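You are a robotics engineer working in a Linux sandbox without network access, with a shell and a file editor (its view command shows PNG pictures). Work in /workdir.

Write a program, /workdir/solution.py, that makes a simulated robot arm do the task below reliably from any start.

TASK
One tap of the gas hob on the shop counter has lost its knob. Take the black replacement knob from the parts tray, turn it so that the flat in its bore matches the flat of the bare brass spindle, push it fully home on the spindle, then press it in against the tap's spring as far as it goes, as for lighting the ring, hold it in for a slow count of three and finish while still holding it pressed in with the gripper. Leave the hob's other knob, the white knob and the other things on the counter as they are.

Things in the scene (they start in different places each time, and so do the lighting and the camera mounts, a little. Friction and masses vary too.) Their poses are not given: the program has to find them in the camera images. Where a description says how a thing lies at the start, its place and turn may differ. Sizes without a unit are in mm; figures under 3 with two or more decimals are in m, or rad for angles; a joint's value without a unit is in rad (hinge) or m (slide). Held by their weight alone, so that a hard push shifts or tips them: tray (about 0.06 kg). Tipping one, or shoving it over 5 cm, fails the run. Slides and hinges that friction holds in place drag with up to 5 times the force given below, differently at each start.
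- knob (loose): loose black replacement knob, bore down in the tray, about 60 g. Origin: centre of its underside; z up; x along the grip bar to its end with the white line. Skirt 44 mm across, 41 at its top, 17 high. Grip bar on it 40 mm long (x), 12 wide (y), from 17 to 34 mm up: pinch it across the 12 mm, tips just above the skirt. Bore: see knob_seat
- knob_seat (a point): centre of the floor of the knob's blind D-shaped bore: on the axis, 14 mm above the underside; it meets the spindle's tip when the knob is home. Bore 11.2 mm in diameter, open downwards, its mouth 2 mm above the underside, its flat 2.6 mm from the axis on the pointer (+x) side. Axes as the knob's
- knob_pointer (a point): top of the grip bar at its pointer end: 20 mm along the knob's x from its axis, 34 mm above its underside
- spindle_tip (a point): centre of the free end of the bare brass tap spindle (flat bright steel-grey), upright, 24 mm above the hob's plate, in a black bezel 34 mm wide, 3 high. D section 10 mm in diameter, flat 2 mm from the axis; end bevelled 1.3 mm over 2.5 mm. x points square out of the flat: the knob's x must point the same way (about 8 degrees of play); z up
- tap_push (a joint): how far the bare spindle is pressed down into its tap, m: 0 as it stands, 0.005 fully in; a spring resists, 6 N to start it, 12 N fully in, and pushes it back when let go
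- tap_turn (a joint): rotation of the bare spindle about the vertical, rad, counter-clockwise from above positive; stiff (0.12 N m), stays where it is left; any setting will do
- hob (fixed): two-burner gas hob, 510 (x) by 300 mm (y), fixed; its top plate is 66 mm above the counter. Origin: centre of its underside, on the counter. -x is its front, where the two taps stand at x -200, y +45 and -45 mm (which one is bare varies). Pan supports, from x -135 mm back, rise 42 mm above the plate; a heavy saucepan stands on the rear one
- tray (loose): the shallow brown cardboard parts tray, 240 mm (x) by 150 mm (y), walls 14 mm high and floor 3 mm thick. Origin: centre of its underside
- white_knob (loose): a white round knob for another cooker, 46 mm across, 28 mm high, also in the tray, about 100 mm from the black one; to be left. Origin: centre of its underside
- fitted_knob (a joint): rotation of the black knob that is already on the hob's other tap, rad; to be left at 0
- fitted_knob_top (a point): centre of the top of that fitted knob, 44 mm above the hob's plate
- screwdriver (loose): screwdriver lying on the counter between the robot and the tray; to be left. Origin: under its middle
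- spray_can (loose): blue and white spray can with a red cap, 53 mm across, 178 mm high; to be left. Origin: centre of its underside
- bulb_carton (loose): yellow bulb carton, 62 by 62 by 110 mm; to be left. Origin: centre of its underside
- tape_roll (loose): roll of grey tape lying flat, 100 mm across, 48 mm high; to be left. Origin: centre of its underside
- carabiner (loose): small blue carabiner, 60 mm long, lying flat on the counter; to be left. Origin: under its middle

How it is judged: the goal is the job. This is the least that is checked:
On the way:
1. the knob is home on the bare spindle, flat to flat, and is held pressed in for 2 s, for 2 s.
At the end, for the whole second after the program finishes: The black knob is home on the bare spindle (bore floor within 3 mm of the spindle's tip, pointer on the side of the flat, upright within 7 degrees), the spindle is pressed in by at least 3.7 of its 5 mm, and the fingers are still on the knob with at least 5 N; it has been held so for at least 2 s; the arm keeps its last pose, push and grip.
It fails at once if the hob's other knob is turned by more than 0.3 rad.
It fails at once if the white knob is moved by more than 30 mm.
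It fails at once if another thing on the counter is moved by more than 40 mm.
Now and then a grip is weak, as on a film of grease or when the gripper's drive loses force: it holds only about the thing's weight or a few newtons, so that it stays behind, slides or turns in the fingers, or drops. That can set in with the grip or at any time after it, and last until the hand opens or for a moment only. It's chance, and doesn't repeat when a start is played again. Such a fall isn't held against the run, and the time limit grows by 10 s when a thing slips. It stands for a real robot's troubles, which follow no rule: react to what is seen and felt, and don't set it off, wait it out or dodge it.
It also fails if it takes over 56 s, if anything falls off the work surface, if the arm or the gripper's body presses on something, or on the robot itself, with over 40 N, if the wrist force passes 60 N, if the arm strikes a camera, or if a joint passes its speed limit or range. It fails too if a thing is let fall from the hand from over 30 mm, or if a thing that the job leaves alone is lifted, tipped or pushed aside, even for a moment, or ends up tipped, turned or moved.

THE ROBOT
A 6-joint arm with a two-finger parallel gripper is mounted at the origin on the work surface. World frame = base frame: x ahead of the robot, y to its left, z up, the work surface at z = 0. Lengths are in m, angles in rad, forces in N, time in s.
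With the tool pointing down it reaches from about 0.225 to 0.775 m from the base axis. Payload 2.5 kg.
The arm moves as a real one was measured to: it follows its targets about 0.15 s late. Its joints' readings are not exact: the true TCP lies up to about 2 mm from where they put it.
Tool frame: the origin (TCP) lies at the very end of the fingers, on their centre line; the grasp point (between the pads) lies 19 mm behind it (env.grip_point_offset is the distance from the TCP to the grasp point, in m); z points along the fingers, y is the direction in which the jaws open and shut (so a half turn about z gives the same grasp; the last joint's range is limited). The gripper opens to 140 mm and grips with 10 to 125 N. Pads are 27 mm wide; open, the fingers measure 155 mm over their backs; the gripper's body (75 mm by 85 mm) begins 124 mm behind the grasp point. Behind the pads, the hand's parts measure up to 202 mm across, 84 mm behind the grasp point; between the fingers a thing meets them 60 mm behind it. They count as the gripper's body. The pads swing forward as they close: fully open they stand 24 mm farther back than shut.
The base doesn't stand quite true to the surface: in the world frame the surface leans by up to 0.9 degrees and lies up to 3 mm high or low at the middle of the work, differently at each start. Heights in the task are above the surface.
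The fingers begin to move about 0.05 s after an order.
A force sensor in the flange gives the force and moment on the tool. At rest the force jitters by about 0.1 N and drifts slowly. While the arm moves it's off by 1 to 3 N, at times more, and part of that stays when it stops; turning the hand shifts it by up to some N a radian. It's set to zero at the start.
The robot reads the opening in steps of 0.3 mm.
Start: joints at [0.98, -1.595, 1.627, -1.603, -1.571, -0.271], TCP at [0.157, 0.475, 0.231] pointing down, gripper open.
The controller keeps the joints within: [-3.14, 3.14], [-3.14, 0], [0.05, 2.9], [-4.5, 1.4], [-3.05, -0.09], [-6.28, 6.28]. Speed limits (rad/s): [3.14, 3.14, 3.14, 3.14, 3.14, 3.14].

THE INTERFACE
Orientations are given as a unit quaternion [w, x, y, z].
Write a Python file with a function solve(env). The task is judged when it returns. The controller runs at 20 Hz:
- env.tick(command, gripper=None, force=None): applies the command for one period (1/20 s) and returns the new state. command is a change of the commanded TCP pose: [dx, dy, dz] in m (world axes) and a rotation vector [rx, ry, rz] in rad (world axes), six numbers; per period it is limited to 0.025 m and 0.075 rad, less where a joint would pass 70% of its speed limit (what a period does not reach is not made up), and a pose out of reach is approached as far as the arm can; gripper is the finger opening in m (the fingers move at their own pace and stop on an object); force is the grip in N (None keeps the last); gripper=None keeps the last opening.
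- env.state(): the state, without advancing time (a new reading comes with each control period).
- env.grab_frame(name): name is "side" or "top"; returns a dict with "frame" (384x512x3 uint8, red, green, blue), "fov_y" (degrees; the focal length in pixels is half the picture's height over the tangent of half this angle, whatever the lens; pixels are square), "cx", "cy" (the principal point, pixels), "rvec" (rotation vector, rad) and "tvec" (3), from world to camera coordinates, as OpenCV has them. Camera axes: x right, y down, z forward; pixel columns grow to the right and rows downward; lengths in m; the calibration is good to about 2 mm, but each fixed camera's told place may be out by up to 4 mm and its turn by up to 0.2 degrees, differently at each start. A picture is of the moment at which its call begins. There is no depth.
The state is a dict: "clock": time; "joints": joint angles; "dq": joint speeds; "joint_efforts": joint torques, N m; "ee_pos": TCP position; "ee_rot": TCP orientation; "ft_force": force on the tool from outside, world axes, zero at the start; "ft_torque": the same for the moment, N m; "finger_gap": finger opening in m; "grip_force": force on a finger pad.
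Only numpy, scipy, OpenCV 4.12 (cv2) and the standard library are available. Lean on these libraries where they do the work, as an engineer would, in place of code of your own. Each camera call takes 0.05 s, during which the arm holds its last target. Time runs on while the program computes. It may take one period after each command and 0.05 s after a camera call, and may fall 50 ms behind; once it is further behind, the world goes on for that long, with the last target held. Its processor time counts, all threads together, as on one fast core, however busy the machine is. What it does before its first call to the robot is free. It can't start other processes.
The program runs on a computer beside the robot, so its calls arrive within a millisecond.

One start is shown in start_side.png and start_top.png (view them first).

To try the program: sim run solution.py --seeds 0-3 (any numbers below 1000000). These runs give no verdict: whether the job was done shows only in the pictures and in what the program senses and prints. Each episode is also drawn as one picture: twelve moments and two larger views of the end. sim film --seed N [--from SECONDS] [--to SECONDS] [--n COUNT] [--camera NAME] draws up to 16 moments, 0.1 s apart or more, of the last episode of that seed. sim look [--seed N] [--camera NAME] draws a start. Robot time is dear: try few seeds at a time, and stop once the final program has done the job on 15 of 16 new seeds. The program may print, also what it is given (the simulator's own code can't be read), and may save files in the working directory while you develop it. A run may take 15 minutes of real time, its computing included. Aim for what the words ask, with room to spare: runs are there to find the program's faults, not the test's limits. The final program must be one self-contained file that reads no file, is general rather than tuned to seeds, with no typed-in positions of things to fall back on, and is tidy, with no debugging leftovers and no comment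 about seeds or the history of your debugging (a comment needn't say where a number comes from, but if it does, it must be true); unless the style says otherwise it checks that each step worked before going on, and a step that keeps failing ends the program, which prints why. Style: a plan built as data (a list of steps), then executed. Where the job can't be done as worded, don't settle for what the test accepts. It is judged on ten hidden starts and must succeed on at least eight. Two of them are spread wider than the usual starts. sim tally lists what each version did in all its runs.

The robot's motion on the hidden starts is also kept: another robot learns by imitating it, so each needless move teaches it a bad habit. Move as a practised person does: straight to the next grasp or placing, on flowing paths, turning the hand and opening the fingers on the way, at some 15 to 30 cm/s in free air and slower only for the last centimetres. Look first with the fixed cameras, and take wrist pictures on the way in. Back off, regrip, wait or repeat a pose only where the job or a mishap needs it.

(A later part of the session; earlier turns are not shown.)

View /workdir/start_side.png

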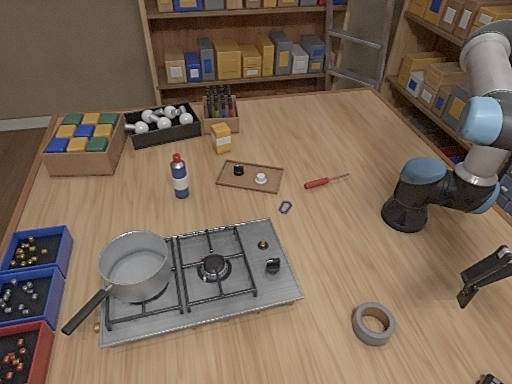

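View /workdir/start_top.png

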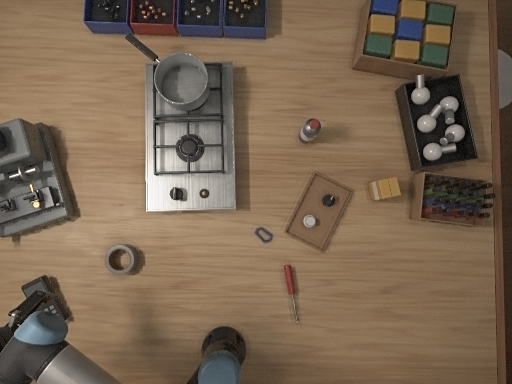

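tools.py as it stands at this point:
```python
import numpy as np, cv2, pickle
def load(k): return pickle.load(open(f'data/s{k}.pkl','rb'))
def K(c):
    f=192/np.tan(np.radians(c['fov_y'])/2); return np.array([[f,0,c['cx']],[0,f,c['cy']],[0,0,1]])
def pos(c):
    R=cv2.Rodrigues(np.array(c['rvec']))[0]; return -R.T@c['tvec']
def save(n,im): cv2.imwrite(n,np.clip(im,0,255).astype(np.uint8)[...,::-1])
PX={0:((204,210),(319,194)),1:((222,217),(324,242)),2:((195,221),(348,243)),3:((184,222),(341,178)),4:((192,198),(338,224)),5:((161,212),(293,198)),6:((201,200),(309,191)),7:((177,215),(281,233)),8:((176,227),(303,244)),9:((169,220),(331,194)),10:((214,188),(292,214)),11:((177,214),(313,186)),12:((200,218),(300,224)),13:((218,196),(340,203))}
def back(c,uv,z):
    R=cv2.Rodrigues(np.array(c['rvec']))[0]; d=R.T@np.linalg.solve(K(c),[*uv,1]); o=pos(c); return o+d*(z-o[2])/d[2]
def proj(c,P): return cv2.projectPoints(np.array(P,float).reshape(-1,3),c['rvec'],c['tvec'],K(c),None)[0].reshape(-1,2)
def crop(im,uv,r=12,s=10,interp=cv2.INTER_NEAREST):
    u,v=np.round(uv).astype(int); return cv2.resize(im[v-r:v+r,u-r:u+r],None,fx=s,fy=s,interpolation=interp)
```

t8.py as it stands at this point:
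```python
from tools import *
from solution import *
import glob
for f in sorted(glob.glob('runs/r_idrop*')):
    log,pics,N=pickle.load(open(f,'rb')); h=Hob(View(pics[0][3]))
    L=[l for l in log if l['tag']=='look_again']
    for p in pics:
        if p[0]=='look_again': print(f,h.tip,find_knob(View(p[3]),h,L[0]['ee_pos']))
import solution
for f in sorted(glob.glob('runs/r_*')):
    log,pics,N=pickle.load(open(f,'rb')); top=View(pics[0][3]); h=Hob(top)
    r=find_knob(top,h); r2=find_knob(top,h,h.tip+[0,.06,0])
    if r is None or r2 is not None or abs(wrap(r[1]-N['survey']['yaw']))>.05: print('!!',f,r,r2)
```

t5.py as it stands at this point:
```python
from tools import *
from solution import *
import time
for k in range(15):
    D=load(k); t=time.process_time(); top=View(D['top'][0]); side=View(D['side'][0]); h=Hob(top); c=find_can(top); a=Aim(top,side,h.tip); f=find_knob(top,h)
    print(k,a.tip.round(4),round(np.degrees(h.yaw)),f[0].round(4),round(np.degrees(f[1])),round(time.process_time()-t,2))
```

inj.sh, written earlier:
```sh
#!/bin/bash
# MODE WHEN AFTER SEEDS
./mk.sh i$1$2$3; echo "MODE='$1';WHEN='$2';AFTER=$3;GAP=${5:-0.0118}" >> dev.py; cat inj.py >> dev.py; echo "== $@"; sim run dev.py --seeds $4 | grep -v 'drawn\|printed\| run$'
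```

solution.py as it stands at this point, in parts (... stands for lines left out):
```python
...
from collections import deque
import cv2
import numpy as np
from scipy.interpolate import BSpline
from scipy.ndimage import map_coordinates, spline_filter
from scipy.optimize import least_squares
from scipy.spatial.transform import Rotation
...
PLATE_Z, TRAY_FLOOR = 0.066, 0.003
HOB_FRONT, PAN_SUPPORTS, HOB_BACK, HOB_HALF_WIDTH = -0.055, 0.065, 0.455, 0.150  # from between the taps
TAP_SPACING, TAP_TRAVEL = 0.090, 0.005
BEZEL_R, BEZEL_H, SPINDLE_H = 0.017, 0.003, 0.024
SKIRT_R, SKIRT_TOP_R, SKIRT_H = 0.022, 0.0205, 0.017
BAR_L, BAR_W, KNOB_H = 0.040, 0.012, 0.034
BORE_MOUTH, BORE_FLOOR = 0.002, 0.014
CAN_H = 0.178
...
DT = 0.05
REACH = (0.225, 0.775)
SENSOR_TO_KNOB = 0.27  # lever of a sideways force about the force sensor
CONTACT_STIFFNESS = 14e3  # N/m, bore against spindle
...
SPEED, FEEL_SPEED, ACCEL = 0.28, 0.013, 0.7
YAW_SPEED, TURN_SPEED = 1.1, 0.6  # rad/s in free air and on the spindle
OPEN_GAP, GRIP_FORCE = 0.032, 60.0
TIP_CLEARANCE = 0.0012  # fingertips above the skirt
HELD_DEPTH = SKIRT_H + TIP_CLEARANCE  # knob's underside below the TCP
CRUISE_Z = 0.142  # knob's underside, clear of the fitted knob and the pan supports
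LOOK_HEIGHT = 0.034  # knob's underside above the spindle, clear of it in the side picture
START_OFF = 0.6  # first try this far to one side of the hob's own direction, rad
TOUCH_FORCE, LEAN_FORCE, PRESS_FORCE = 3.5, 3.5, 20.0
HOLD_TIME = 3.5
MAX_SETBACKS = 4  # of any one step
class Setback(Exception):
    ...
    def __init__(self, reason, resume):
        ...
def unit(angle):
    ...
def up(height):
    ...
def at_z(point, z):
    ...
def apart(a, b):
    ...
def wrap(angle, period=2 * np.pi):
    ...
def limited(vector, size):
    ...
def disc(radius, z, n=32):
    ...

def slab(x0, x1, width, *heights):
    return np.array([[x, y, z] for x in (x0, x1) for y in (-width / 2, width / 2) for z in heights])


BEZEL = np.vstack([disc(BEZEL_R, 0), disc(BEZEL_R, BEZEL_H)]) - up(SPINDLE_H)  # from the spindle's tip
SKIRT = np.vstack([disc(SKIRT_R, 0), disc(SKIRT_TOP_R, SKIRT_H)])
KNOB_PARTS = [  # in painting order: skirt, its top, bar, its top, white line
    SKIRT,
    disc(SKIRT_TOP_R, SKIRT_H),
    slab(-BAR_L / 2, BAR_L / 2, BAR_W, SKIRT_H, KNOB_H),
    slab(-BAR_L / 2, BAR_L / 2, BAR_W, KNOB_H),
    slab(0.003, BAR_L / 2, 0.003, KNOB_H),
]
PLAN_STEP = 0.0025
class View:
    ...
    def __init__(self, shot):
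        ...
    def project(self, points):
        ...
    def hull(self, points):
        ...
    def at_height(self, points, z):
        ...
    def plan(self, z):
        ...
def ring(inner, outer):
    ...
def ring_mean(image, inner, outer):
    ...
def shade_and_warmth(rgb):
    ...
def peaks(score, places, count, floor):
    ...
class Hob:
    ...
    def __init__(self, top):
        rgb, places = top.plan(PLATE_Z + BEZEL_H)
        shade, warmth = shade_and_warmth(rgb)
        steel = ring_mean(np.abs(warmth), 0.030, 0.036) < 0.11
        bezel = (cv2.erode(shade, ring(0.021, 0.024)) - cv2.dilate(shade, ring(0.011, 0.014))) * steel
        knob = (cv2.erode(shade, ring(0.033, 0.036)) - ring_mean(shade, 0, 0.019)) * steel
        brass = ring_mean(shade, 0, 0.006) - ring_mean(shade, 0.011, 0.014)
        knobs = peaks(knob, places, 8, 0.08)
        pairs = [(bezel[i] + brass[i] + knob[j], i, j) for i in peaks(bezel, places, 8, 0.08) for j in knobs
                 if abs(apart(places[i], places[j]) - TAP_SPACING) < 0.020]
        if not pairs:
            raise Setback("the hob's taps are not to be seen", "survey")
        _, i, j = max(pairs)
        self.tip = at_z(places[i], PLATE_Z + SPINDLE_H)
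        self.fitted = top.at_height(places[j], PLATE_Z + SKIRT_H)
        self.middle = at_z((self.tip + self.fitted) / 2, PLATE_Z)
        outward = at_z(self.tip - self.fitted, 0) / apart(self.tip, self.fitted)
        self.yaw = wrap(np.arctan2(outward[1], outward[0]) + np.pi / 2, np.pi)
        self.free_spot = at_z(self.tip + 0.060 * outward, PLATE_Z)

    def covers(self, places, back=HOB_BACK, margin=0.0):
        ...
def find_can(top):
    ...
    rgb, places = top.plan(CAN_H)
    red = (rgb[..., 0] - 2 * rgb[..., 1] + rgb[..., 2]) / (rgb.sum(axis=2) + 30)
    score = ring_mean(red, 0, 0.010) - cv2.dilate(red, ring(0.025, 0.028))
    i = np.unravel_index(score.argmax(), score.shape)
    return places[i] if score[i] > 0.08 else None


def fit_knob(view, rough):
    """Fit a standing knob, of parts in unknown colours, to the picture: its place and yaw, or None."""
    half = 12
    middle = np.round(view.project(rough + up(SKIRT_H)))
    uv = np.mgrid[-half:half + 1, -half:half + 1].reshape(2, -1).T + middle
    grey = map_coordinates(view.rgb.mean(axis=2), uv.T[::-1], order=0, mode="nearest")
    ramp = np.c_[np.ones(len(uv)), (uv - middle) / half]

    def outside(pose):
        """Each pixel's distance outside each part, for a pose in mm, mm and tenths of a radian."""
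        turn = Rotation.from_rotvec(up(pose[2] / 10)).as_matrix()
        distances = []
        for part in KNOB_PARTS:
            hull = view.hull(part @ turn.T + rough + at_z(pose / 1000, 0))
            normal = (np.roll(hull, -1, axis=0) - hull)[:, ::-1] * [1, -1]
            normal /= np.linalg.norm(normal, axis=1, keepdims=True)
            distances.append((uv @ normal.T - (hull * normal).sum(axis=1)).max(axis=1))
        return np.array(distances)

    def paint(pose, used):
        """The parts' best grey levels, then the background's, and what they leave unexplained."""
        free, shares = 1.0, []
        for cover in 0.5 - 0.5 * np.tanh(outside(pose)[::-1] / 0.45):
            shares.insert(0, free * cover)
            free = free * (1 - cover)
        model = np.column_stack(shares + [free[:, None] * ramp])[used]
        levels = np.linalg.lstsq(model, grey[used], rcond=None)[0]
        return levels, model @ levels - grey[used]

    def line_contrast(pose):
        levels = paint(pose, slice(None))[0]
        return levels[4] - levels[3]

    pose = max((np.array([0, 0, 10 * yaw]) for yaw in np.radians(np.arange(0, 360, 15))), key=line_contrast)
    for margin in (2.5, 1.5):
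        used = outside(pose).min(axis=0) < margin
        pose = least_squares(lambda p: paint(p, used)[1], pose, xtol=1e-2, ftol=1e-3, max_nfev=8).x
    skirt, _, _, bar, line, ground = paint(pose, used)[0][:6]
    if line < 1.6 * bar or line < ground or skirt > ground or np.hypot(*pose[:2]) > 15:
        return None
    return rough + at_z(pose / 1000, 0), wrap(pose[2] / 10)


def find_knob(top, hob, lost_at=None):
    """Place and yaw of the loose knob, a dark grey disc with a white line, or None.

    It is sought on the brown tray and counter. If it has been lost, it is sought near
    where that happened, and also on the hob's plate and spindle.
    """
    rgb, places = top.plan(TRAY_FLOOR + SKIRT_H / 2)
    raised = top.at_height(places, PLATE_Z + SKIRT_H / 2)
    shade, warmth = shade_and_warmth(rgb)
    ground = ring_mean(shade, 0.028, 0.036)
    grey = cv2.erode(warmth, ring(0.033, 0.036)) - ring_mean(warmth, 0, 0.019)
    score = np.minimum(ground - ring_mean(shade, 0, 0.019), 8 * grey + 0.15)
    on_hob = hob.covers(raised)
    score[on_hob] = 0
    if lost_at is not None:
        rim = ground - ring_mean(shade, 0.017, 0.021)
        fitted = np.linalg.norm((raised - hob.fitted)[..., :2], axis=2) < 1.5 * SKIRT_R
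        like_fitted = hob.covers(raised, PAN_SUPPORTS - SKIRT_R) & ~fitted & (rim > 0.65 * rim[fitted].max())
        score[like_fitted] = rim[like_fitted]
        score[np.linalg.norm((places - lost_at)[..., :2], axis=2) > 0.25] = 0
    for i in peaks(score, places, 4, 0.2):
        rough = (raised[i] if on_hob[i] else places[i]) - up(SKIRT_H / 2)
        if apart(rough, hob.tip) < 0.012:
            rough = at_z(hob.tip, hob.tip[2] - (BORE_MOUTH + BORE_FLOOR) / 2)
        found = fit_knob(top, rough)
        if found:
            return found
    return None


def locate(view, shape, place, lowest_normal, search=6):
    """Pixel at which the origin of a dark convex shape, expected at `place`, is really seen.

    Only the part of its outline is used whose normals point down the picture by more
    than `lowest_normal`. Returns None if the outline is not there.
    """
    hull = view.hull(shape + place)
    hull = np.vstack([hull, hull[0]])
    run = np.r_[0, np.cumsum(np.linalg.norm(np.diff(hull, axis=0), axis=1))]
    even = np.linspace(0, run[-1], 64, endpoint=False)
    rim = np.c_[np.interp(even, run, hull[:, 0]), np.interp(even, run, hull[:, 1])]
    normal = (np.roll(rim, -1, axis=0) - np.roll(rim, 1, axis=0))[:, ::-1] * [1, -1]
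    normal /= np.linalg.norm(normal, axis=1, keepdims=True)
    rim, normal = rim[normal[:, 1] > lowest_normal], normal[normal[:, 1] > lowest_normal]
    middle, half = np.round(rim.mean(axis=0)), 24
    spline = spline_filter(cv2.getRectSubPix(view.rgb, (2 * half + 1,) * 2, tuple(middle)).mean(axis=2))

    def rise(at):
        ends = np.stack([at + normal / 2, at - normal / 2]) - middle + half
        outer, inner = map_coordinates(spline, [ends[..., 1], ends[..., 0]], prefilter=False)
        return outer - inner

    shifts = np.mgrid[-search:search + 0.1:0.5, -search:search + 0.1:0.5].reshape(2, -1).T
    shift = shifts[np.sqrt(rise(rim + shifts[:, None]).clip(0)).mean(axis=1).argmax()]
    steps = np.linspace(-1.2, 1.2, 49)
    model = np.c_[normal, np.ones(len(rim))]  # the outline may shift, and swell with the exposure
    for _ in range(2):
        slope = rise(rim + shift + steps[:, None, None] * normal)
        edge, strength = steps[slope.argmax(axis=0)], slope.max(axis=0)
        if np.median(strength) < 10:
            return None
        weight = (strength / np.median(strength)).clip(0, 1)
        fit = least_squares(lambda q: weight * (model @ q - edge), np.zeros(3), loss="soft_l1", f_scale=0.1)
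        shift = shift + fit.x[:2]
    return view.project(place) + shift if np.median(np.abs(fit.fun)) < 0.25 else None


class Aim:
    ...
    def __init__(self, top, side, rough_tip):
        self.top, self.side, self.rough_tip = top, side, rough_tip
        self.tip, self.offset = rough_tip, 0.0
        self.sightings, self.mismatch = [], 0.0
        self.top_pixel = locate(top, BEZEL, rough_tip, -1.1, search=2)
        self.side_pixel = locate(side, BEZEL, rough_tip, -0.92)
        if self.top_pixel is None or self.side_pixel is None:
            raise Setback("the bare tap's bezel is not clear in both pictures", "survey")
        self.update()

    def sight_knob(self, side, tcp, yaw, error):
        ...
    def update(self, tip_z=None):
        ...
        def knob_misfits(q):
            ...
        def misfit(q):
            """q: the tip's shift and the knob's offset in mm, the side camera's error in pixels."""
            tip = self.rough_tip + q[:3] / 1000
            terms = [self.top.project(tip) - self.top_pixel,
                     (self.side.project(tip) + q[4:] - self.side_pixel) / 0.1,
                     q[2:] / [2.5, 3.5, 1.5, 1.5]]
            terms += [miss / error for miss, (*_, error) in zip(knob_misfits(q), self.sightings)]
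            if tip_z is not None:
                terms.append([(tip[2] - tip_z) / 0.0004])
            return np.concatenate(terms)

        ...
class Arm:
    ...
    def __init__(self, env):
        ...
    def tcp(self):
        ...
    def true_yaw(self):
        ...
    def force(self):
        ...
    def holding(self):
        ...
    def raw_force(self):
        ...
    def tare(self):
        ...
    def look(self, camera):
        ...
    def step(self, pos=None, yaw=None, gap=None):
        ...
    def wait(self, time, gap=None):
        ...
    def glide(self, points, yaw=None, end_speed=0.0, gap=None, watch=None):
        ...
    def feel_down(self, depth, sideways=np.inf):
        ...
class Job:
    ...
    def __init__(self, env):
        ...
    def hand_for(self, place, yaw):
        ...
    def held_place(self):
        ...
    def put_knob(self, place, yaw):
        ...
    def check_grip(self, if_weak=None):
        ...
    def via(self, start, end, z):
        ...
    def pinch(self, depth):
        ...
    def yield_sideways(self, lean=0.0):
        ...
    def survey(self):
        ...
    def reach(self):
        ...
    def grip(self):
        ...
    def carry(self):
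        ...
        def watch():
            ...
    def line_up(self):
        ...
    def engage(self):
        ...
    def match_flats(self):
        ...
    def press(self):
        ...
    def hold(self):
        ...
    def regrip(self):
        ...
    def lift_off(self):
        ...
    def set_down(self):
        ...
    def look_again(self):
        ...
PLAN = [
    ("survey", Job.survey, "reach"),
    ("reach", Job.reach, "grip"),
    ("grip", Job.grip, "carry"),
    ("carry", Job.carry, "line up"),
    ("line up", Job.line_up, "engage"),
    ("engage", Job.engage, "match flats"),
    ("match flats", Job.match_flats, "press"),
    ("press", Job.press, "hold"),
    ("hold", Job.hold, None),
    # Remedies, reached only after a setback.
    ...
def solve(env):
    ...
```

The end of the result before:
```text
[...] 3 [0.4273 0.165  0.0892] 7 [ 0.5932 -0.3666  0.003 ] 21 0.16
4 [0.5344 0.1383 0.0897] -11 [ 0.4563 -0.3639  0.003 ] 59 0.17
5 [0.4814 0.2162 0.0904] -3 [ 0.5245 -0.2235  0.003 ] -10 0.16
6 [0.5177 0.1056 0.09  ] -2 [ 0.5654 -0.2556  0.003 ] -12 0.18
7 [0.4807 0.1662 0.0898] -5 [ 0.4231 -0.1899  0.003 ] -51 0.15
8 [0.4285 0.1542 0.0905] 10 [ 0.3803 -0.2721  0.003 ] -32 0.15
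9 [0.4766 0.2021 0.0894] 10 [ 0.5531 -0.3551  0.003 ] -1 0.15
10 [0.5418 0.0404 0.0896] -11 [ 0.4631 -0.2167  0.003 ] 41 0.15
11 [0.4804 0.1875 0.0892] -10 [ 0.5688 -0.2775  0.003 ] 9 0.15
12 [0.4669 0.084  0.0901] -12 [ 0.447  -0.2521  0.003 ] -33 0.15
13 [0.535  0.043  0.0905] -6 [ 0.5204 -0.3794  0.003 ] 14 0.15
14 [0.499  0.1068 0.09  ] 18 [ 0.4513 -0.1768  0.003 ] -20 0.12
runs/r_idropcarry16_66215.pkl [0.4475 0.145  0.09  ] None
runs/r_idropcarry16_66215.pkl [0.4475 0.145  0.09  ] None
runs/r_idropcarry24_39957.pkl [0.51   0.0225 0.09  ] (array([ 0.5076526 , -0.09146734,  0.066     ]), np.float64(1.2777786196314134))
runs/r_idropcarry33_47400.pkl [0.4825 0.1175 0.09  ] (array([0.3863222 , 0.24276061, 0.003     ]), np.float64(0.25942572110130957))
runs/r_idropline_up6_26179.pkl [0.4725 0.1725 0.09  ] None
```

```bash
cd /workdir; python3 - <<'E'
s=open('solution.py').read()
s=s.replace("hob.covers(raised, PAN_SUPPORTS - SKIRT_R) &","hob.covers(raised, PAN_SUPPORTS, -SKIRT_R) &")
open('solution.py','w').write(s)
d=s.replace("        found = fit_knob(top, rough)\n","        print(rough,score[i]); found = fit_knob(top, rough)\n").replace("    if line < 1.6","    print(skirt,bar,line,ground,pose)\n    if line < 1.6").replace("        score[like_fitted] =","        print('fitted',rim[fitted].max(), rim[np.linalg.norm((raised - hob.tip)[..., :2], axis=2)<.01].max())\n        score[like_fitted] =")
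exec(d)
from tools import *
import glob
log,pics,N=pickle.load(open(glob.glob('runs/r_idropline*')[0],'rb')); h=Hob(View(pics[0][3])); print(h.fitted,h.tip)
for p in (pics[0],pics[-1]): print(find_knob(View(p[3]),h,h.tip))
save('a.png',crop(pics[-1][3]['frame'],proj(pics[-1][3],h.middle)[0],30,12))
E
```

View /workdir/a.png

```text
[0.46958468 0.25341621 0.083     ] [0.4725 0.1725 0.09  ]
fitted 1.037075 0.40894032
None
fitted 1.0488925 1.1209426
[0.4725 0.1725 0.082 ] 1.1209426
78.27814873457787 46.350147843840496 104.29237300667383 153.69710238774886 [ 0.93833485 -3.93270837 16.35688477]
None
```

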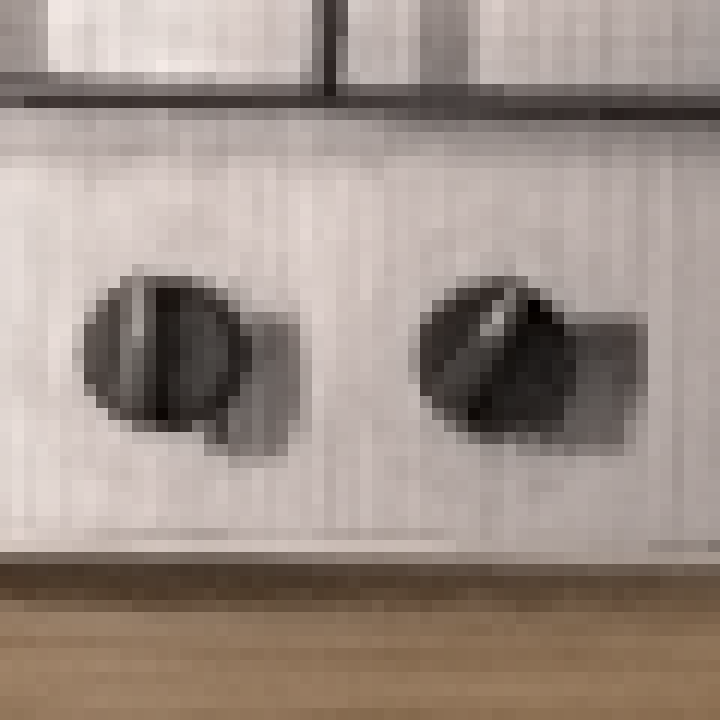

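```bash
cd /workdir; python3 - <<'E'
s=open('solution.py').read()
def between(a,b,new):
    global s
    i=s.index(a); j=s.index(b,i); s=s[:i]+new+s[j:]
between('    def line_contrast','    return rough + at_z(pose','''    def cost(pose, used):
        """The misfit of a pose; infinite unless its line comes out brighter than its bar."""
        levels, misfit = paint(pose, used)
        return misfit @ misfit if levels[4] > 1.5 * levels[3] + 10 else np.inf

    def refine(pose, used):
        return least_squares(lambda p: paint(p, used)[1], pose, xtol=1e-2, ftol=1e-3, max_nfev=8).x

    def inside(pose, margin):
        return outside(pose).min(axis=0) < margin

    guesses = [np.array([0, 0, 10 * yaw]) for yaw in np.radians(np.arange(0, 360, 15))]
    core, whole = outside(guesses[0])[:2].max(axis=0) < -0.7, inside(guesses[0], 2.5)
    guesses.sort(key=lambda guess: cost(guess, core))
    pose = min((refine(guess, whole) for guess in guesses[:3]), key=lambda p: cost(p, whole))
    used = inside(pose, 1.5)
    pose = refine(pose, used)
    if np.isinf(cost(pose, used)) or np.hypot(*pose[:2]) > 15:
        return None
''')
open('solution.py','w').write(s)
E
cat > t9.py <<'E'
from tools import *
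from solution import *
import glob,time
rng=np.random.default_rng(0); seen=set(); bad=0;n=0; T=[]
for f in sorted(glob.glob('runs/r_*')):
    if f[-9:] in seen: continue
    seen.add(f[-9:])
    log,pics,N=pickle.load(open(f,'rb')); top=View(pics[0][3]); h=Hob(top); t=time.process_time(); r=find_knob(top,h); T.append(time.process_time()-t)
    out=[]
    for i in range(6):
        q=fit_knob(top,r[0]+np.r_[rng.normal(0,.002,2),0]); out.append(None if q is None else round(np.degrees(wrap(q[1]-r[1]))))
    q=fit_knob(top,at_z(top.at_height(h.fitted,.085),.076))
    print(f[-9:],round(np.degrees(wrap(r[1]-N['survey']['yaw']))),out,'fitted',q and round(np.degrees(q[1]-h.yaw)))
print(np.mean(T))
E
python3 t9.py; python3 t8.py
```

```text
04849.pkl 0 [0, 0, 0, 0, 0, 0] fitted 58
18140.pkl 0 [0, 0, 0, 0, 0, 0] fitted -2
56156.pkl 1 [0, -1, 0, 0, 0, 0] fitted 29
84702.pkl 0 [0, 0, 0, 0, 0, 0] fitted 3
95806.pkl 0 [-3, 0, 0, 0, -1, 0] fitted 5
99745.pkl 0 [-2, -2, 0, -2, -2, 0] fitted None
06074.pkl 0 [0, 0, -1, -1, 0, 0] fitted -4
16740.pkl 0 [-1, -3, -2, -3, -1, -1] fitted -3
24484.pkl 0 [0, 0, 0, 0, 0, 0] fitted 0
37146.pkl 0 [0, 0, 0, 0, 0, 0] fitted None
42820.pkl 0 [0, 0, 0, 0, 0, 0] fitted None
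49085.pkl 0 [0, 0, 0, 0, 0, 0] fitted 6
86804.pkl -4 [0, 0, 0, 0, 2, 2] fitted 3
99070.pkl 0 [0, 6, 0, 0, 0, 6] fitted 39
66215.pkl 2 [1, 1, 0, 1, 1, 0] fitted 9
39957.pkl 0 [0, 0, 0, 0, 0, 2] fitted 1
47400.pkl 0 [0, 0, 0, 0, 0, 0] fitted 7
06802.pkl 0 [0, 0, -3, -5, 0, 0] fitted 2
26179.pkl 2 [0, -2, 0, 0, -2, 0] fitted 100
36320.pkl 0 [0, 0, 0, 0, 0, 0] fitted 0
08380.pkl 0 [0, 0, -1, -1, 0, 0] fitted 5
52853.pkl 0 [0, 0, 1, 0, 2, 2] fitted 0
0.12063573781818179
runs/r_idropcarry16_66215.pkl [0.4475 0.145  0.09  ] None
runs/r_idropcarry16_66215.pkl [0.4475 0.145  0.09  ] None
runs/r_idropcarry24_39957.pkl [0.51   0.0225 0.09  ] None
runs/r_idropcarry33_47400.pkl [0.4825 0.1175 0.09  ] (array([0.386284  , 0.24277014, 0.003     ]), np.float64(0.2588706341689413))
runs/r_idropline_up6_26179.pkl [0.4725 0.1725 0.09  ] (array([0.473665  , 0.16925665, 0.082     ]), np.float64(-0.37471123371876125))
!! runs/r_b_86804.pkl (array([ 0.4630148 , -0.21639201,  0.003     ]), np.float64(0.6451885161471878)) None
!! runs/r_c_86804.pkl (array([ 0.4630148 , -0.21639201,  0.003     ]), np.float64(0.6451885161471878)) None
```

```bash
cd /workdir; cp solution.py v3.py; python3 - <<'E'
s=open('solution.py').read()
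def between(a,b,new):
    global s
    i=s.index(a); j=s.index(b,i); s=s[:i]+new+s[j:]
between('def fit_knob','def find_knob','''def fit_knob(view, rough):
    """Place and yaw of a knob standing near `rough`, or None: its outline gives the one, its line the other."""
    pixel = locate(view, SKIRT, rough, -1.1, search=3, tolerance=0.4)
    if pixel is None:
        return None
    place = view.at_height(view.pos + np.r_[pixel - view.centre, view.focal] @ view.rot, rough[2])
    uv = np.mgrid[-10:11, -10:11].reshape(2, -1).T + np.round(view.project(place + up(SKIRT_H)))

    def outside(points):
        hull = view.hull(points)
        normal = (np.roll(hull, -1, axis=0) - hull)[:, ::-1] * [1, -1]
        normal /= np.linalg.norm(normal, axis=1, keepdims=True)
        return (uv @ normal.T - (hull * normal).sum(axis=1)).max(axis=1)

    uv = uv[outside(SKIRT + place) < -1.0]
    grey = map_coordinates(view.rgb.mean(axis=2), uv.T[::-1], order=0, mode="nearest")

    def paint(pose):
        """Best grey levels of line, bar top, bar and skirt, and the misfit, for a pose in mm, mm and rad."""
        turn = Rotation.from_rotvec(up(pose[2])).as_matrix()
        free, shares = 1.0, []
        for part in KNOB_TOP:
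            cover = 0.5 - 0.5 * np.tanh(outside(part @ turn.T + place + at_z(pose / 1000, 0)) / 0.45)
            shares.append(free * cover)
            free = free * (1 - cover)
        model = np.column_stack(shares + [free])
        levels = np.linalg.lstsq(model, grey, rcond=None)[0]
        return levels, np.r_[model @ levels - grey, 8 * pose[:2]]

    def cost(pose):
        (line, bar, *_), misfit = paint(pose)
        return misfit @ misfit if line > 1.5 * bar + 10 else np.inf

    guesses = sorted((np.array([0, 0, yaw]) for yaw in np.radians(np.arange(0, 360, 15))), key=cost)
    fits = [least_squares(lambda p: paint(p)[1], guess, x_scale=[1, 1, 0.1], ftol=1e-2).x for guess in guesses[:3]]
    pose = min(fits, key=cost)
    return None if np.isinf(cost(pose)) else (place + at_z(pose / 1000, 0), wrap(pose[2]))


''')
between('KNOB_PARTS = [','PLAN_STEP','''KNOB_TOP = [  # nearest first: white line, top of the bar, whole bar
    slab(0.003, BAR_L / 2, 0.003, KNOB_H),
    slab(-BAR_L / 2, BAR_L / 2, BAR_W, KNOB_H),
    slab(-BAR_L / 2, BAR_L / 2, BAR_W, SKIRT_H, KNOB_H),
]
''')
s=s.replace("lowest_normal, search=6):","lowest_normal, search=6, tolerance=0.25):").replace("fit.fun)) < 0.25","fit.fun)) < tolerance")
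# keep locate ahead of its users
i=s.index('def locate'); j=s.index('class Aim'); L=s[i:j]; s=s[:i]+s[j:]; s=s.replace('def fit_knob',L+'def fit_knob')
open('solution.py','w').write(s)
E
sed -i 's/out,.fitted./out,((r[0]-v3.find_knob(top,h)[0])*1e3).round(1),"fitted"/; s/^import glob,time/import glob,time,v3/' t9.py; python3 t9.py; python3 t8.py | head -5; python3 t5.py | cut -c1-80
```

```text
04849.pkl -3 [0, 0, 0, 0, 0, 0] [ 0.7  0.2 -0. ] fitted -6
18140.pkl 2 [0, 0, 0, 0, 0, 0] [ 0.1 -0.3 -0. ] fitted -5
56156.pkl 2 [0, 0, 0, 0, 0, 0] [-0.3 -0.3 -0. ] fitted -5
84702.pkl 1 [0, 0, 0, 0, 0, 0] [-0.7 -0.9 -0. ] fitted -2
95806.pkl 0 [0, 0, 0, 0, 0, 0] [-0.1 -0.2 -0. ] fitted 3
99745.pkl -2 [0, 0, 0, 0, 0, 0] [ 0.2  0.  -0. ] fitted -2
06074.pkl 0 [0, 0, 0, 0, 0, 0] [ 0.9 -0.5 -0. ] fitted -4
16740.pkl 1 [0, 0, 0, 0, 0, 0] [ 0.4 -0.8 -0. ] fitted -2
24484.pkl 1 [0, 0, 0, 0, 0, 0] [-0.4 -0.4 -0. ] fitted 3
37146.pkl 0 [0, 0, 0, 0, 0, 0] [-0.8 -0.3 -0. ] fitted -4
42820.pkl 5 [0, 0, 0, 0, 0, 0] [ 0.4 -0.9 -0. ] fitted 1
49085.pkl 2 [0, 0, 0, 0, 0, 0] [-0.6 -0.5 -0. ] fitted 6
86804.pkl -1 [0, 0, 0, 0, 0, 0] [-1.  -1.1 -0. ] fitted 0
99070.pkl -1 [0, 0, 0, 0, 0, 0] [-0.9  0.2 -0. ] fitted -4
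66215.pkl 5 [0, 0, 0, 0, 0, 0] [ 1.2 -0.6 -0. ] fitted 4
39957.pkl 1 [0, 0, 0, 0, 0, 0] [ 1.5 -0.6 -0. ] fitted -2
47400.pkl 3 [0, 0, 0, 0, 0, 0] [ 0.3 -0.6 -0. ] fitted 7
06802.pkl 2 [0, 0, 0, 0, 0, 0] [-1.4 -0.4 -0. ] fitted 0
26179.pkl -4 [0, 0, 0, 0, 0, 0] [-1.2  1.1 -0. ] fitted -3
36320.pkl 4 [0, 0, 0, 0, 0, 0] [ 2.6  1.2 -0. ] fitted -1
08380.pkl 1 [0, 0, 0, 0, 0, 0] [ 0.  -0.5 -0. ] fitted 5
52853.pkl 3 [0, 0, 0, 0, 0, 0] [-1.1 -0.1 -0. ] fitted -2
0.08760167109090908
runs/r_idropcarry16_66215.pkl [0.4475 0.145  0.09  ] None
runs/r_idropcarry16_66215.pkl [0.4475 0.145  0.09  ] None
runs/r_idropcarry24_39957.pkl [0.51   0.0225 0.09  ] None
runs/r_idropcarry33_47400.pkl [0.4825 0.1175 0.09  ] (array([0.38684802, 0.24316678, 0.003     ]), np.float64(0.23691877480191925))
runs/r_idropline_up6_26179.pkl [0.4725 0.1725 0.09  ] (array([0.4731335, 0.1711861, 0.082    ]), np.float64(-0.5007087657466407))
0 [0.4977 0.0867 0.0905] -9 [ 0.5474 -0.3083  0.003 ] 20 0.17
1 [0.4712 0.01   0.0905] -17 [ 0.389  -0.3281  0.003 ] -21 0.16
2 [0.4584 0.105  0.0894] -10 [ 0.3889 -0.4221  0.003 ] -33 0.16
3 [0.4273 0.165  0.0892] 7 [ 0.5929 -0.3669  0.003 ] 22 0.16
4 [0.5344 0.1383 0.0897] -11 [ 0.4557 -0.3645  0.003 ] 59 0.15
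5 [0.4814 0.2162 0.0904] -3 [ 0.5251 -0.2233  0.003 ] -13 0.16
6 [0.5177 0.1056 0.09  ] -2 [ 0.5655 -0.2559  0.003 ] -10 0.15
7 [0.4807 0.1662 0.0898] -5 [ 0.423  -0.1901  0.003 ] -50 0.15
8 [0.4285 0.1542 0.0905] 10 [ 0.3806 -0.2729  0.003 ] -31 0.15
9 [0.4766 0.2021 0.0894] 10 [ 0.5522 -0.3549  0.003 ] -2 0.15
10 [0.5418 0.0404 0.0896] -11 [ 0.462  -0.2175  0.003 ] 40 0.13
11 [0.4804 0.1875 0.0892] -10 [ 0.5682 -0.278   0.003 ] 11 0.14
12 [0.4669 0.084  0.0901] -12 [ 0.4466 -0.2525  0.003 ] -32 0.15
13 [0.535  0.043  0.0905] -6 [ 0.5196 -0.3797  0.003 ] 14 0.15
14 [0.499  0.1068 0.09  ] 18 [ 0.4522 -0.1774  0.003 ] -20 0.15
```

```bash
cd /workdir; mkdir -p looks; cat > grab2.py <<'E'
import pickle
def solve(env):
    t,s=env.grab_frame('top'),env.grab_frame('side')
    pickle.dump((t,s),open('looks/%05d.pkl'%(abs(t['tvec'][0])*1e7%1e5),'wb'))
E
sim run grab2.py --seeds 100-131 | tail -1; cat > t10.py <<'E'
from tools import *
import glob
s=open('solution.py').read()
s=s.replace("    return view.project(place) + shift if","    M.append('loc %.0f %.2f'%(np.median(strength),np.median(np.abs(fit.fun))))\n    return view.project(place) + shift if")
s=s.replace("    pose = min(fits, key=cost)\n","    pose = min(fits, key=cost); M.append('line %.0f/%.0f flip x%.1f'%(*paint(pose)[0][:2],(paint(pose+[0,0,np.pi])[1]**2).sum()/cost(pose)))\n")
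s=s.replace("        found = fit_knob(top, rough)","        M.append('sc %s'%[round(float(score[j]),2) for j in peaks(score,places,2,0)]); found = fit_knob(top, rough)")
s=s.replace("        _, i, j = max(pairs)\n","        _, i, j = max(pairs); M.append('n%d bz %.2f kn %.2f d %.0f w %.2f'%(len(pairs),bezel[i],knob[j],1e3*apart(places[i],places[j]),ring_mean(np.abs(warmth), 0.030, 0.036)[i]))\n")
exec(s); ims=[]
for f in sorted(glob.glob('looks/*')):
    t,sd=pickle.load(open(f,'rb')); M=[]; top=View(t)
    try:
        h=Hob(top); a=Aim(top,View(sd),h.tip); r=find_knob(top,h); c=find_can(top); print(f[6:11],'|'.join(M),'can %.2f'%apart(c,r[0]),'yaw %.0f'%np.degrees(r[1]))
        u=top.project(r[0]+up(.034)); I=crop(t['frame']*1.4,u,12,6).copy(); e=top.project(r[0]+up(.034)+.033*unit(r[1]))
        cv2.circle(I,tuple(np.round((e-np.round(u)+12.5)*6).astype(int).tolist()),3,(255,0,0),-1); ims.append(I)
    except Exception as e: print(f,M,repr(e))
ims+=[ims[0]*0]*(-len(ims)%8); save('a.png',np.vstack([np.hstack(ims[i:i+8]) for i in range(0,len(ims),8)]))
E
python3 t10.py
```

View /workdir/a.png

```text
32 run
00268 n1 bz 0.51 kn 0.59 d 83 w 0.03|loc 39 0.07|loc 62 0.06|sc [0.65, 0.17]|loc 33 0.12|line 155/65 flip x2.9 can 0.17 yaw -8
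01901 n1 bz 0.39 kn 0.47 d 95 w 0.04|loc 50 0.07|loc 74 0.09|sc [0.41, 0.12]|loc 28 0.08|line 194/77 flip x5.1 can 0.29 yaw 39
05367 n1 bz 0.43 kn 0.44 d 95 w 0.03|loc 57 0.09|loc 60 0.08|sc [0.38, 0.14]|loc 22 0.14|line 163/58 flip x6.8 can 0.15 yaw 14
05848 n1 bz 0.67 kn 1.34 d 90 w 0.01|loc 120 0.07|loc 70 0.07|sc [0.65, 0.19]|loc 28 0.13|line 146/50 flip x2.6 can 0.34 yaw -24
08122 n1 bz 0.67 kn 0.63 d 97 w 0.03|loc 49 0.10|loc 130 0.09|sc [0.59, 0.18]|loc 37 0.14|line 171/71 flip x2.3 can 0.26 yaw -35
16569 n1 bz 0.40 kn 0.41 d 98 w 0.03|loc 47 0.07|loc 62 0.10|sc [0.47, 0.18]|loc 30 0.10|line 154/70 flip x3.4 can 0.16 yaw -34
28652 n1 bz 0.58 kn 0.44 d 83 w 0.03|loc 47 0.07|loc 103 0.08|sc [0.49, 0.21]|loc 38 0.10|line 201/74 flip x4.2 can 0.32 yaw -32
29627 n1 bz 0.63 kn 0.54 d 86 w 0.03|loc 64 0.08|loc 84 0.11|sc [0.62, 0.19]|loc 40 0.12|line 203/56 flip x4.8 can 0.27 yaw 24
31446 n1 bz 0.50 kn 0.52 d 80 w 0.02|loc 48 0.09|loc 106 0.06|sc [0.55, 0.28]|loc 36 0.12|line 146/76 flip x1.7 can 0.21 yaw 18
32237 n1 bz 0.58 kn 0.55 d 83 w 0.01|loc 52 0.07|loc 144 0.08|sc [0.65, 0.19]|loc 37 0.17|line 192/66 flip x3.4 can 0.25 yaw -30
35053 n1 bz 0.37 kn 0.53 d 84 w 0.03|loc 39 0.13|loc 92 0.08|sc [0.53, 0.19]|loc 35 0.17|line 182/59 flip x3.1 can 0.20 yaw -61
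40376 n1 bz 0.56 kn 0.57 d 88 w 0.02|loc 51 0.09|loc 77 0.06|sc [0.53, 0.19]|loc 31 0.07|line 170/54 flip x9.8 can 0.18 yaw -7
42918 n1 bz 0.45 kn 0.33 d 91 w 0.04|loc 39 0.08|loc 61 0.06|sc [0.42, 0.17]|loc 25 0.10|line 158/52 flip x9.9 can 0.31 yaw -7
45585 n1 bz 0.66 kn 0.60 d 98 w 0.03|loc 72 0.05|loc 78 0.11|sc [0.61, 0.2]|loc 38 0.08|line 207/64 flip x8.5 can 0.28 yaw -30
47782 n1 bz 0.65 kn 0.62 d 80 w 0.03|loc 48 0.08|loc 183 0.07|sc [0.48, 0.19]|loc 45 0.11|line 184/40 flip x5.4 can 0.19 yaw -8
60305 n1 bz 0.62 kn 0.60 d 90 w 0.05|loc 48 0.09|loc 66 0.11|sc [0.51, 0.19]|loc 40 0.10|line 160/56 flip x2.3 can 0.35 yaw -47
60405 n1 bz 0.33 kn 0.45 d 97 w 0.01|loc 42 0.11|loc 117 0.04|sc [0.58, 0.15]|loc 31 0.12|line 200/56 flip x8.9 can 0.26 yaw -9
61816 n1 bz 0.56 kn 0.58 d 86 w 0.03|loc 59 0.08|loc 54 0.10|sc [0.64, 0.18]|loc 34 0.08|line 185/56 flip x5.2 can 0.30 yaw -18
62253 n1 bz 0.68 kn 0.55 d 83 w 0.03|loc 56 0.06|loc 125 0.09|sc [0.56, 0.18]|loc 37 0.11|line 212/74 flip x3.0 can 0.30 yaw -46
65947 n1 bz 0.45 kn 0.55 d 92 w 0.04|loc 45 0.12|loc 66 0.10|sc [0.62, 0.2]|loc 35 0.17|line 179/47 flip x11.1 can 0.29 yaw -7
72001 n1 bz 0.65 kn 0.64 d 95 w 0.04|loc 85 0.07|loc 74 0.06|sc [0.32, 0.07]|loc 21 0.11|line 174/80 flip x2.9 can 0.30 yaw -62
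73642 n1 bz 0.55 kn 0.65 d 88 w 0.02|loc 50 0.07|loc 93 0.10|sc [0.63, 0.17]|loc 38 0.09|line 181/60 flip x3.8 can 0.13 yaw -24
78933 n1 bz 0.73 kn 0.54 d 98 w 0.03|loc 58 0.06|loc 110 0.09|sc [0.57, 0.15]|loc 33 0.10|line 210/68 flip x7.2 can 0.19 yaw -4
79747 n1 bz 0.64 kn 0.78 d 93 w 0.02|loc 60 0.13|loc 77 0.05|sc [0.53, 0.14]|loc 30 0.12|line 144/57 flip x2.9 can 0.27 yaw 53
82579 n1 bz 0.51 kn 0.45 d 93 w 0.03|loc 48 0.08|loc 77 0.08|sc [0.53, 0.16]|loc 38 0.11|line 197/72 flip x3.1 can 0.15 yaw -20
83979 n1 bz 0.63 kn 0.65 d 95 w 0.02|loc 56 0.08|loc 71 0.07|sc [0.63, 0.22]|loc 32 0.15|line 168/46 flip x8.3 can 0.31 yaw -14
85408 n1 bz 0.70 kn 0.68 d 91 w 0.03|loc 87 0.07|loc 95 0.08|sc [0.67, 0.16]|loc 37 0.10|line 171/56 flip x6.6 can 0.35 yaw 29
86225 n1 bz 0.76 kn 0.65 d 98 w 0.02|loc 106 0.08|loc 81 0.10|sc [0.59, 0.16]|loc 36 0.10|line 178/58 flip x3.7 can 0.29 yaw 9
88608 n1 bz 0.55 kn 0.65 d 95 w 0.04|loc 78 0.08|loc 63 0.09|sc [0.6, 0.2]|loc 28 0.12|line 160/45 flip x4.3 can 0.20 yaw -14
89152 n1 bz 0.65 kn 0.56 d 91 w 0.03|loc 56 0.08|loc 54 0.10|sc [0.56, 0.15]|loc 29 0.10|line 178/48 flip x7.5 can 0.20 yaw -9
95279 n1 bz 0.72 kn 0.78 d 88 w 0.02|loc 88 0.08|loc 76 0.11|sc [0.39, 0.12]|loc 25 0.10|line 155/57 flip x5.8 can 0.24 yaw 15
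99168 n1 bz 0.37 kn 0.58 d 91 w 0.03|loc 42 0.08|loc 53 0.08|sc [0.57, 0.15]|loc 32 0.09|line 176/47 flip x7.9 can 0.25 yaw -17
```

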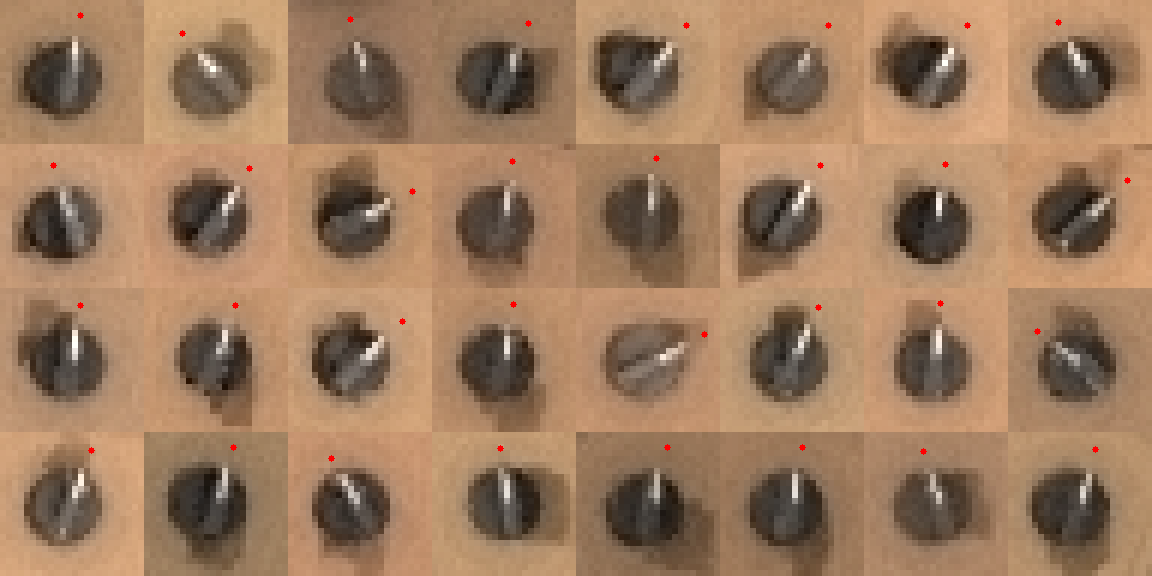

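```bash
cd /workdir; python3 - <<'E'
s=open('solution.py').read()
def rep(a,b):
    global s
    assert s.count(a)==1,a
    s=s.replace(a,b)
rep("line > 1.5 * bar + 10","line > 1.25 * bar + 10")
rep("np.median(strength) < 10","np.median(strength) < 7")
rep("peaks(score, places, 4, 0.2)","peaks(score, places, 4, 0.12 if lost_at is None else 0.25)")
rep('''        if self.top_pixel is None or self.side_pixel is None:
            raise Setback("the bare tap's bezel is not clear in both pictures", "survey")
''','''        if self.top_pixel is None:
            raise Setback("the bare tap's bezel is not clear in the picture", "survey")
''')
rep('''            terms = [self.top.project(tip) - self.top_pixel,
                     (self.side.project(tip) + q[4:] - self.side_pixel) / 0.1,
                     q[2:] / [2.5, 3.5, 1.5, 1.5]]
''','''            terms = [self.top.project(tip) - self.top_pixel, q[2:] / [2.5, 3.5, 1.5, 1.5]]
''')
rep('''            if tip_z is not None:
''','''            if self.side_pixel is not None:
                terms.append((self.side.project(tip) + q[4:] - self.side_pixel) / 0.1)
            if tip_z is not None:
''')
open('solution.py','w').write(s)
E
python3 t10.py | grep -c can; rm runs/r_i*
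./inj.sh drop carry 5 20; ./inj.sh drop carry 11 21;  ./inj.sh drop carry 19 28; ./inj.sh drop carry 40 22;  ./inj.sh drop line_up 8 24; ./inj.sh blip carry 12 25; ./inj.sh grease engage 12 27 0.01198; ./inj.sh grease carry 0 29 0.01198
```

```text
32
== drop carry 5 20
seed 20: ran (24.84 s, 0.24 s of it while the program computed)
  peaks (forces smoothed over 0.04 s; joint_speed as a share of its limit): {'wrist_N': 25.21, 'joint_speed': 0.26}
    carry: the grip has gone weak
    set down: the knob is not between the fingers
    The knob is home on the spindle and held pressed in.
    r_idropcarry5_06802.pkl survey@0.0 reach@0.2 grip@4.4 carry@5.5 set down@5.8 look again@6.2 reach@8.8 grip@11.3 carry@13.4 line up@15.9 engage@16.7 match flats@17.9 press@18.8 hold@20.0
    knob0 -6 hob 3 flat-hob -14 | held-aim(pre) [-0.1 -0.4 -2. ] post [-0.1 -0.4 -2. ] off -0.6 mm 0.38 F [-4.6 -0.6 23.8]
== drop carry 11 21
seed 21: ran (23.82 s, 0.17 s of it while the program computed)
  peaks (forces smoothed over 0.04 s; joint_speed as a share of its limit): {'wrist_N': 26.38, 'joint_speed': 0.25}
    carry: the knob is not between the fingers
    The knob is home on the spindle and held pressed in.
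    r_idropcarry11_66215.pkl survey@0.0 reach@0.2 grip@3.9 carry@5.0 look again@6.0 reach@7.8 grip@9.8 carry@12.0 line up@13.9 engage@14.6 match flats@16.2 press@17.7 hold@19.0
    knob0 -5 hob -16 flat-hob -13 | held-aim(pre) [ 0.5 -4.3 -1.8] post [ 1.  -2.5  0.7] off -1.0 mm 0.42 F [-4.  -0.1 23.6]
== drop carry 19 28
seed 28: ran (24.82 s, 0.17 s of it while the program computed)
  peaks (forces smoothed over 0.04 s; joint_speed as a share of its limit): {'wrist_N': 27.02, 'joint_speed': 0.27}
    carry: the knob is not between the fingers
    The knob is home on the spindle and held pressed in.
    r_idropcarry19_20170.pkl survey@0.0 reach@0.2 grip@4.1 carry@5.3 look again@6.7 reach@8.4 grip@10.7 carry@13.1 line up@14.8 engage@15.5 match flats@16.6 press@18.8 hold@20.0
    knob0 8 hob -10 flat-hob -29 | held-aim(pre) [ 0.4 -1.3 -0. ] post [ 0.5 -0.6  1.1] off 0.4 mm 0.12 F [-4.6  0.  23.3]
== drop carry 40 22
seed 22: ran (12.92 s, 0.33 s of it while the program computed)
  peaks (forces smoothed over 0.04 s; joint_speed as a share of its limit): {'wrist_N': 12.5, 'joint_speed': 0.28}
    line up: the grip has gone weak
    set down: the knob is not between the fingers
    look again: the knob is not to be seen standing upright and in the open
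    look again: the knob is not to be seen standing upright and in the open
    look again: the knob is not to be seen standing upright and in the open
    look again: the knob is not to be seen standing upright and in the open
    Giving up: 'look again' keeps failing.
    r_idropcarry40_39957.pkl survey@0.0 reach@0.2 grip@4.2 carry@5.5 line up@7.6 set down@7.6 look again@8.0 look again@9.9 look again@11.3 look again@11.5
== drop line_up 8 24
seed 24: stopped at 27.12 s: the force at the wrist passed 60 N (27.12 s, 0.16 s of it while the program computed)
  peaks (forces smoothed over 0.04 s; joint_speed as a share of its limit): {'wrist_N': 62.2, 'joint_speed': 0.43}
    engage: the knob is not between the fingers
    match flats: the knob slides in the fingers
    r_idropline_up8_26179.pkl survey@0.0 reach@0.2 grip@4.3 carry@5.8 line up@8.4 engage@9.1 look again@9.4 reach@11.5 grip@13.4 carry@16.0 line up@16.7 engage@17.4 match flats@18.3 regrip@23.3 match flats@24.9
== blip carry 12 25
seed 25: ran (9.67 s, 0.12 s of it while the program computed)
  peaks (forces smoothed over 0.04 s; joint_speed as a share of its limit): {'wrist_N': 14.22, 'joint_speed': 0.46}
    carry: the knob is not between the fingers
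    look again: the knob is not to be seen standing upright and in the open
    look again: the knob is not to be seen standing upright and in the open
    look again: the knob is not to be seen standing upright and in the open
    look again: the knob is not to be seen standing upright and in the open
    Giving up: 'look again' keeps failing.
    r_iblipcarry12_08380.pkl survey@0.0 reach@0.2 grip@3.8 carry@4.9 look again@5.7 look again@7.3 look again@8.2 look again@8.3
== grease engage 12 27 0.01198
seed 27: ran (17.17 s, 0.12 s of it while the program computed)
  peaks (forces smoothed over 0.04 s; joint_speed as a share of its limit): {'wrist_N': 24.98, 'joint_speed': 0.24}
    The knob is home on the spindle and held pressed in.
    r_igreaseengage12_36320.pkl survey@0.0 reach@0.2 grip@4.1 carry@5.3 line up@7.1 engage@7.8 match flats@8.6 press@10.8 hold@12.4
    knob0 41 hob 5 flat-hob -14 | held-aim(pre) [-2.4 -0.6  1.4] post [-2.3 -2.2 -1.1] off -1.4 mm 0.17 F [-3.8  0.5 23.6]
== grease carry 0 29 0.01198
seed 29: stopped at 23.75 s: the force at the wrist passed 60 N (23.75 s, 0.11 s of it while the program computed)
  peaks (forces smoothed over 0.04 s; joint_speed as a share of its limit): {'wrist_N': 61.51, 'joint_speed': 0.29}
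    match flats: the knob slides in the fingers
    r_igreasecarry0_20592.pkl survey@0.0 reach@0.2 grip@4.4 carry@5.3 line up@8.2 engage@8.9 match flats@10.3 regrip@19.7 match flats@20.9
```

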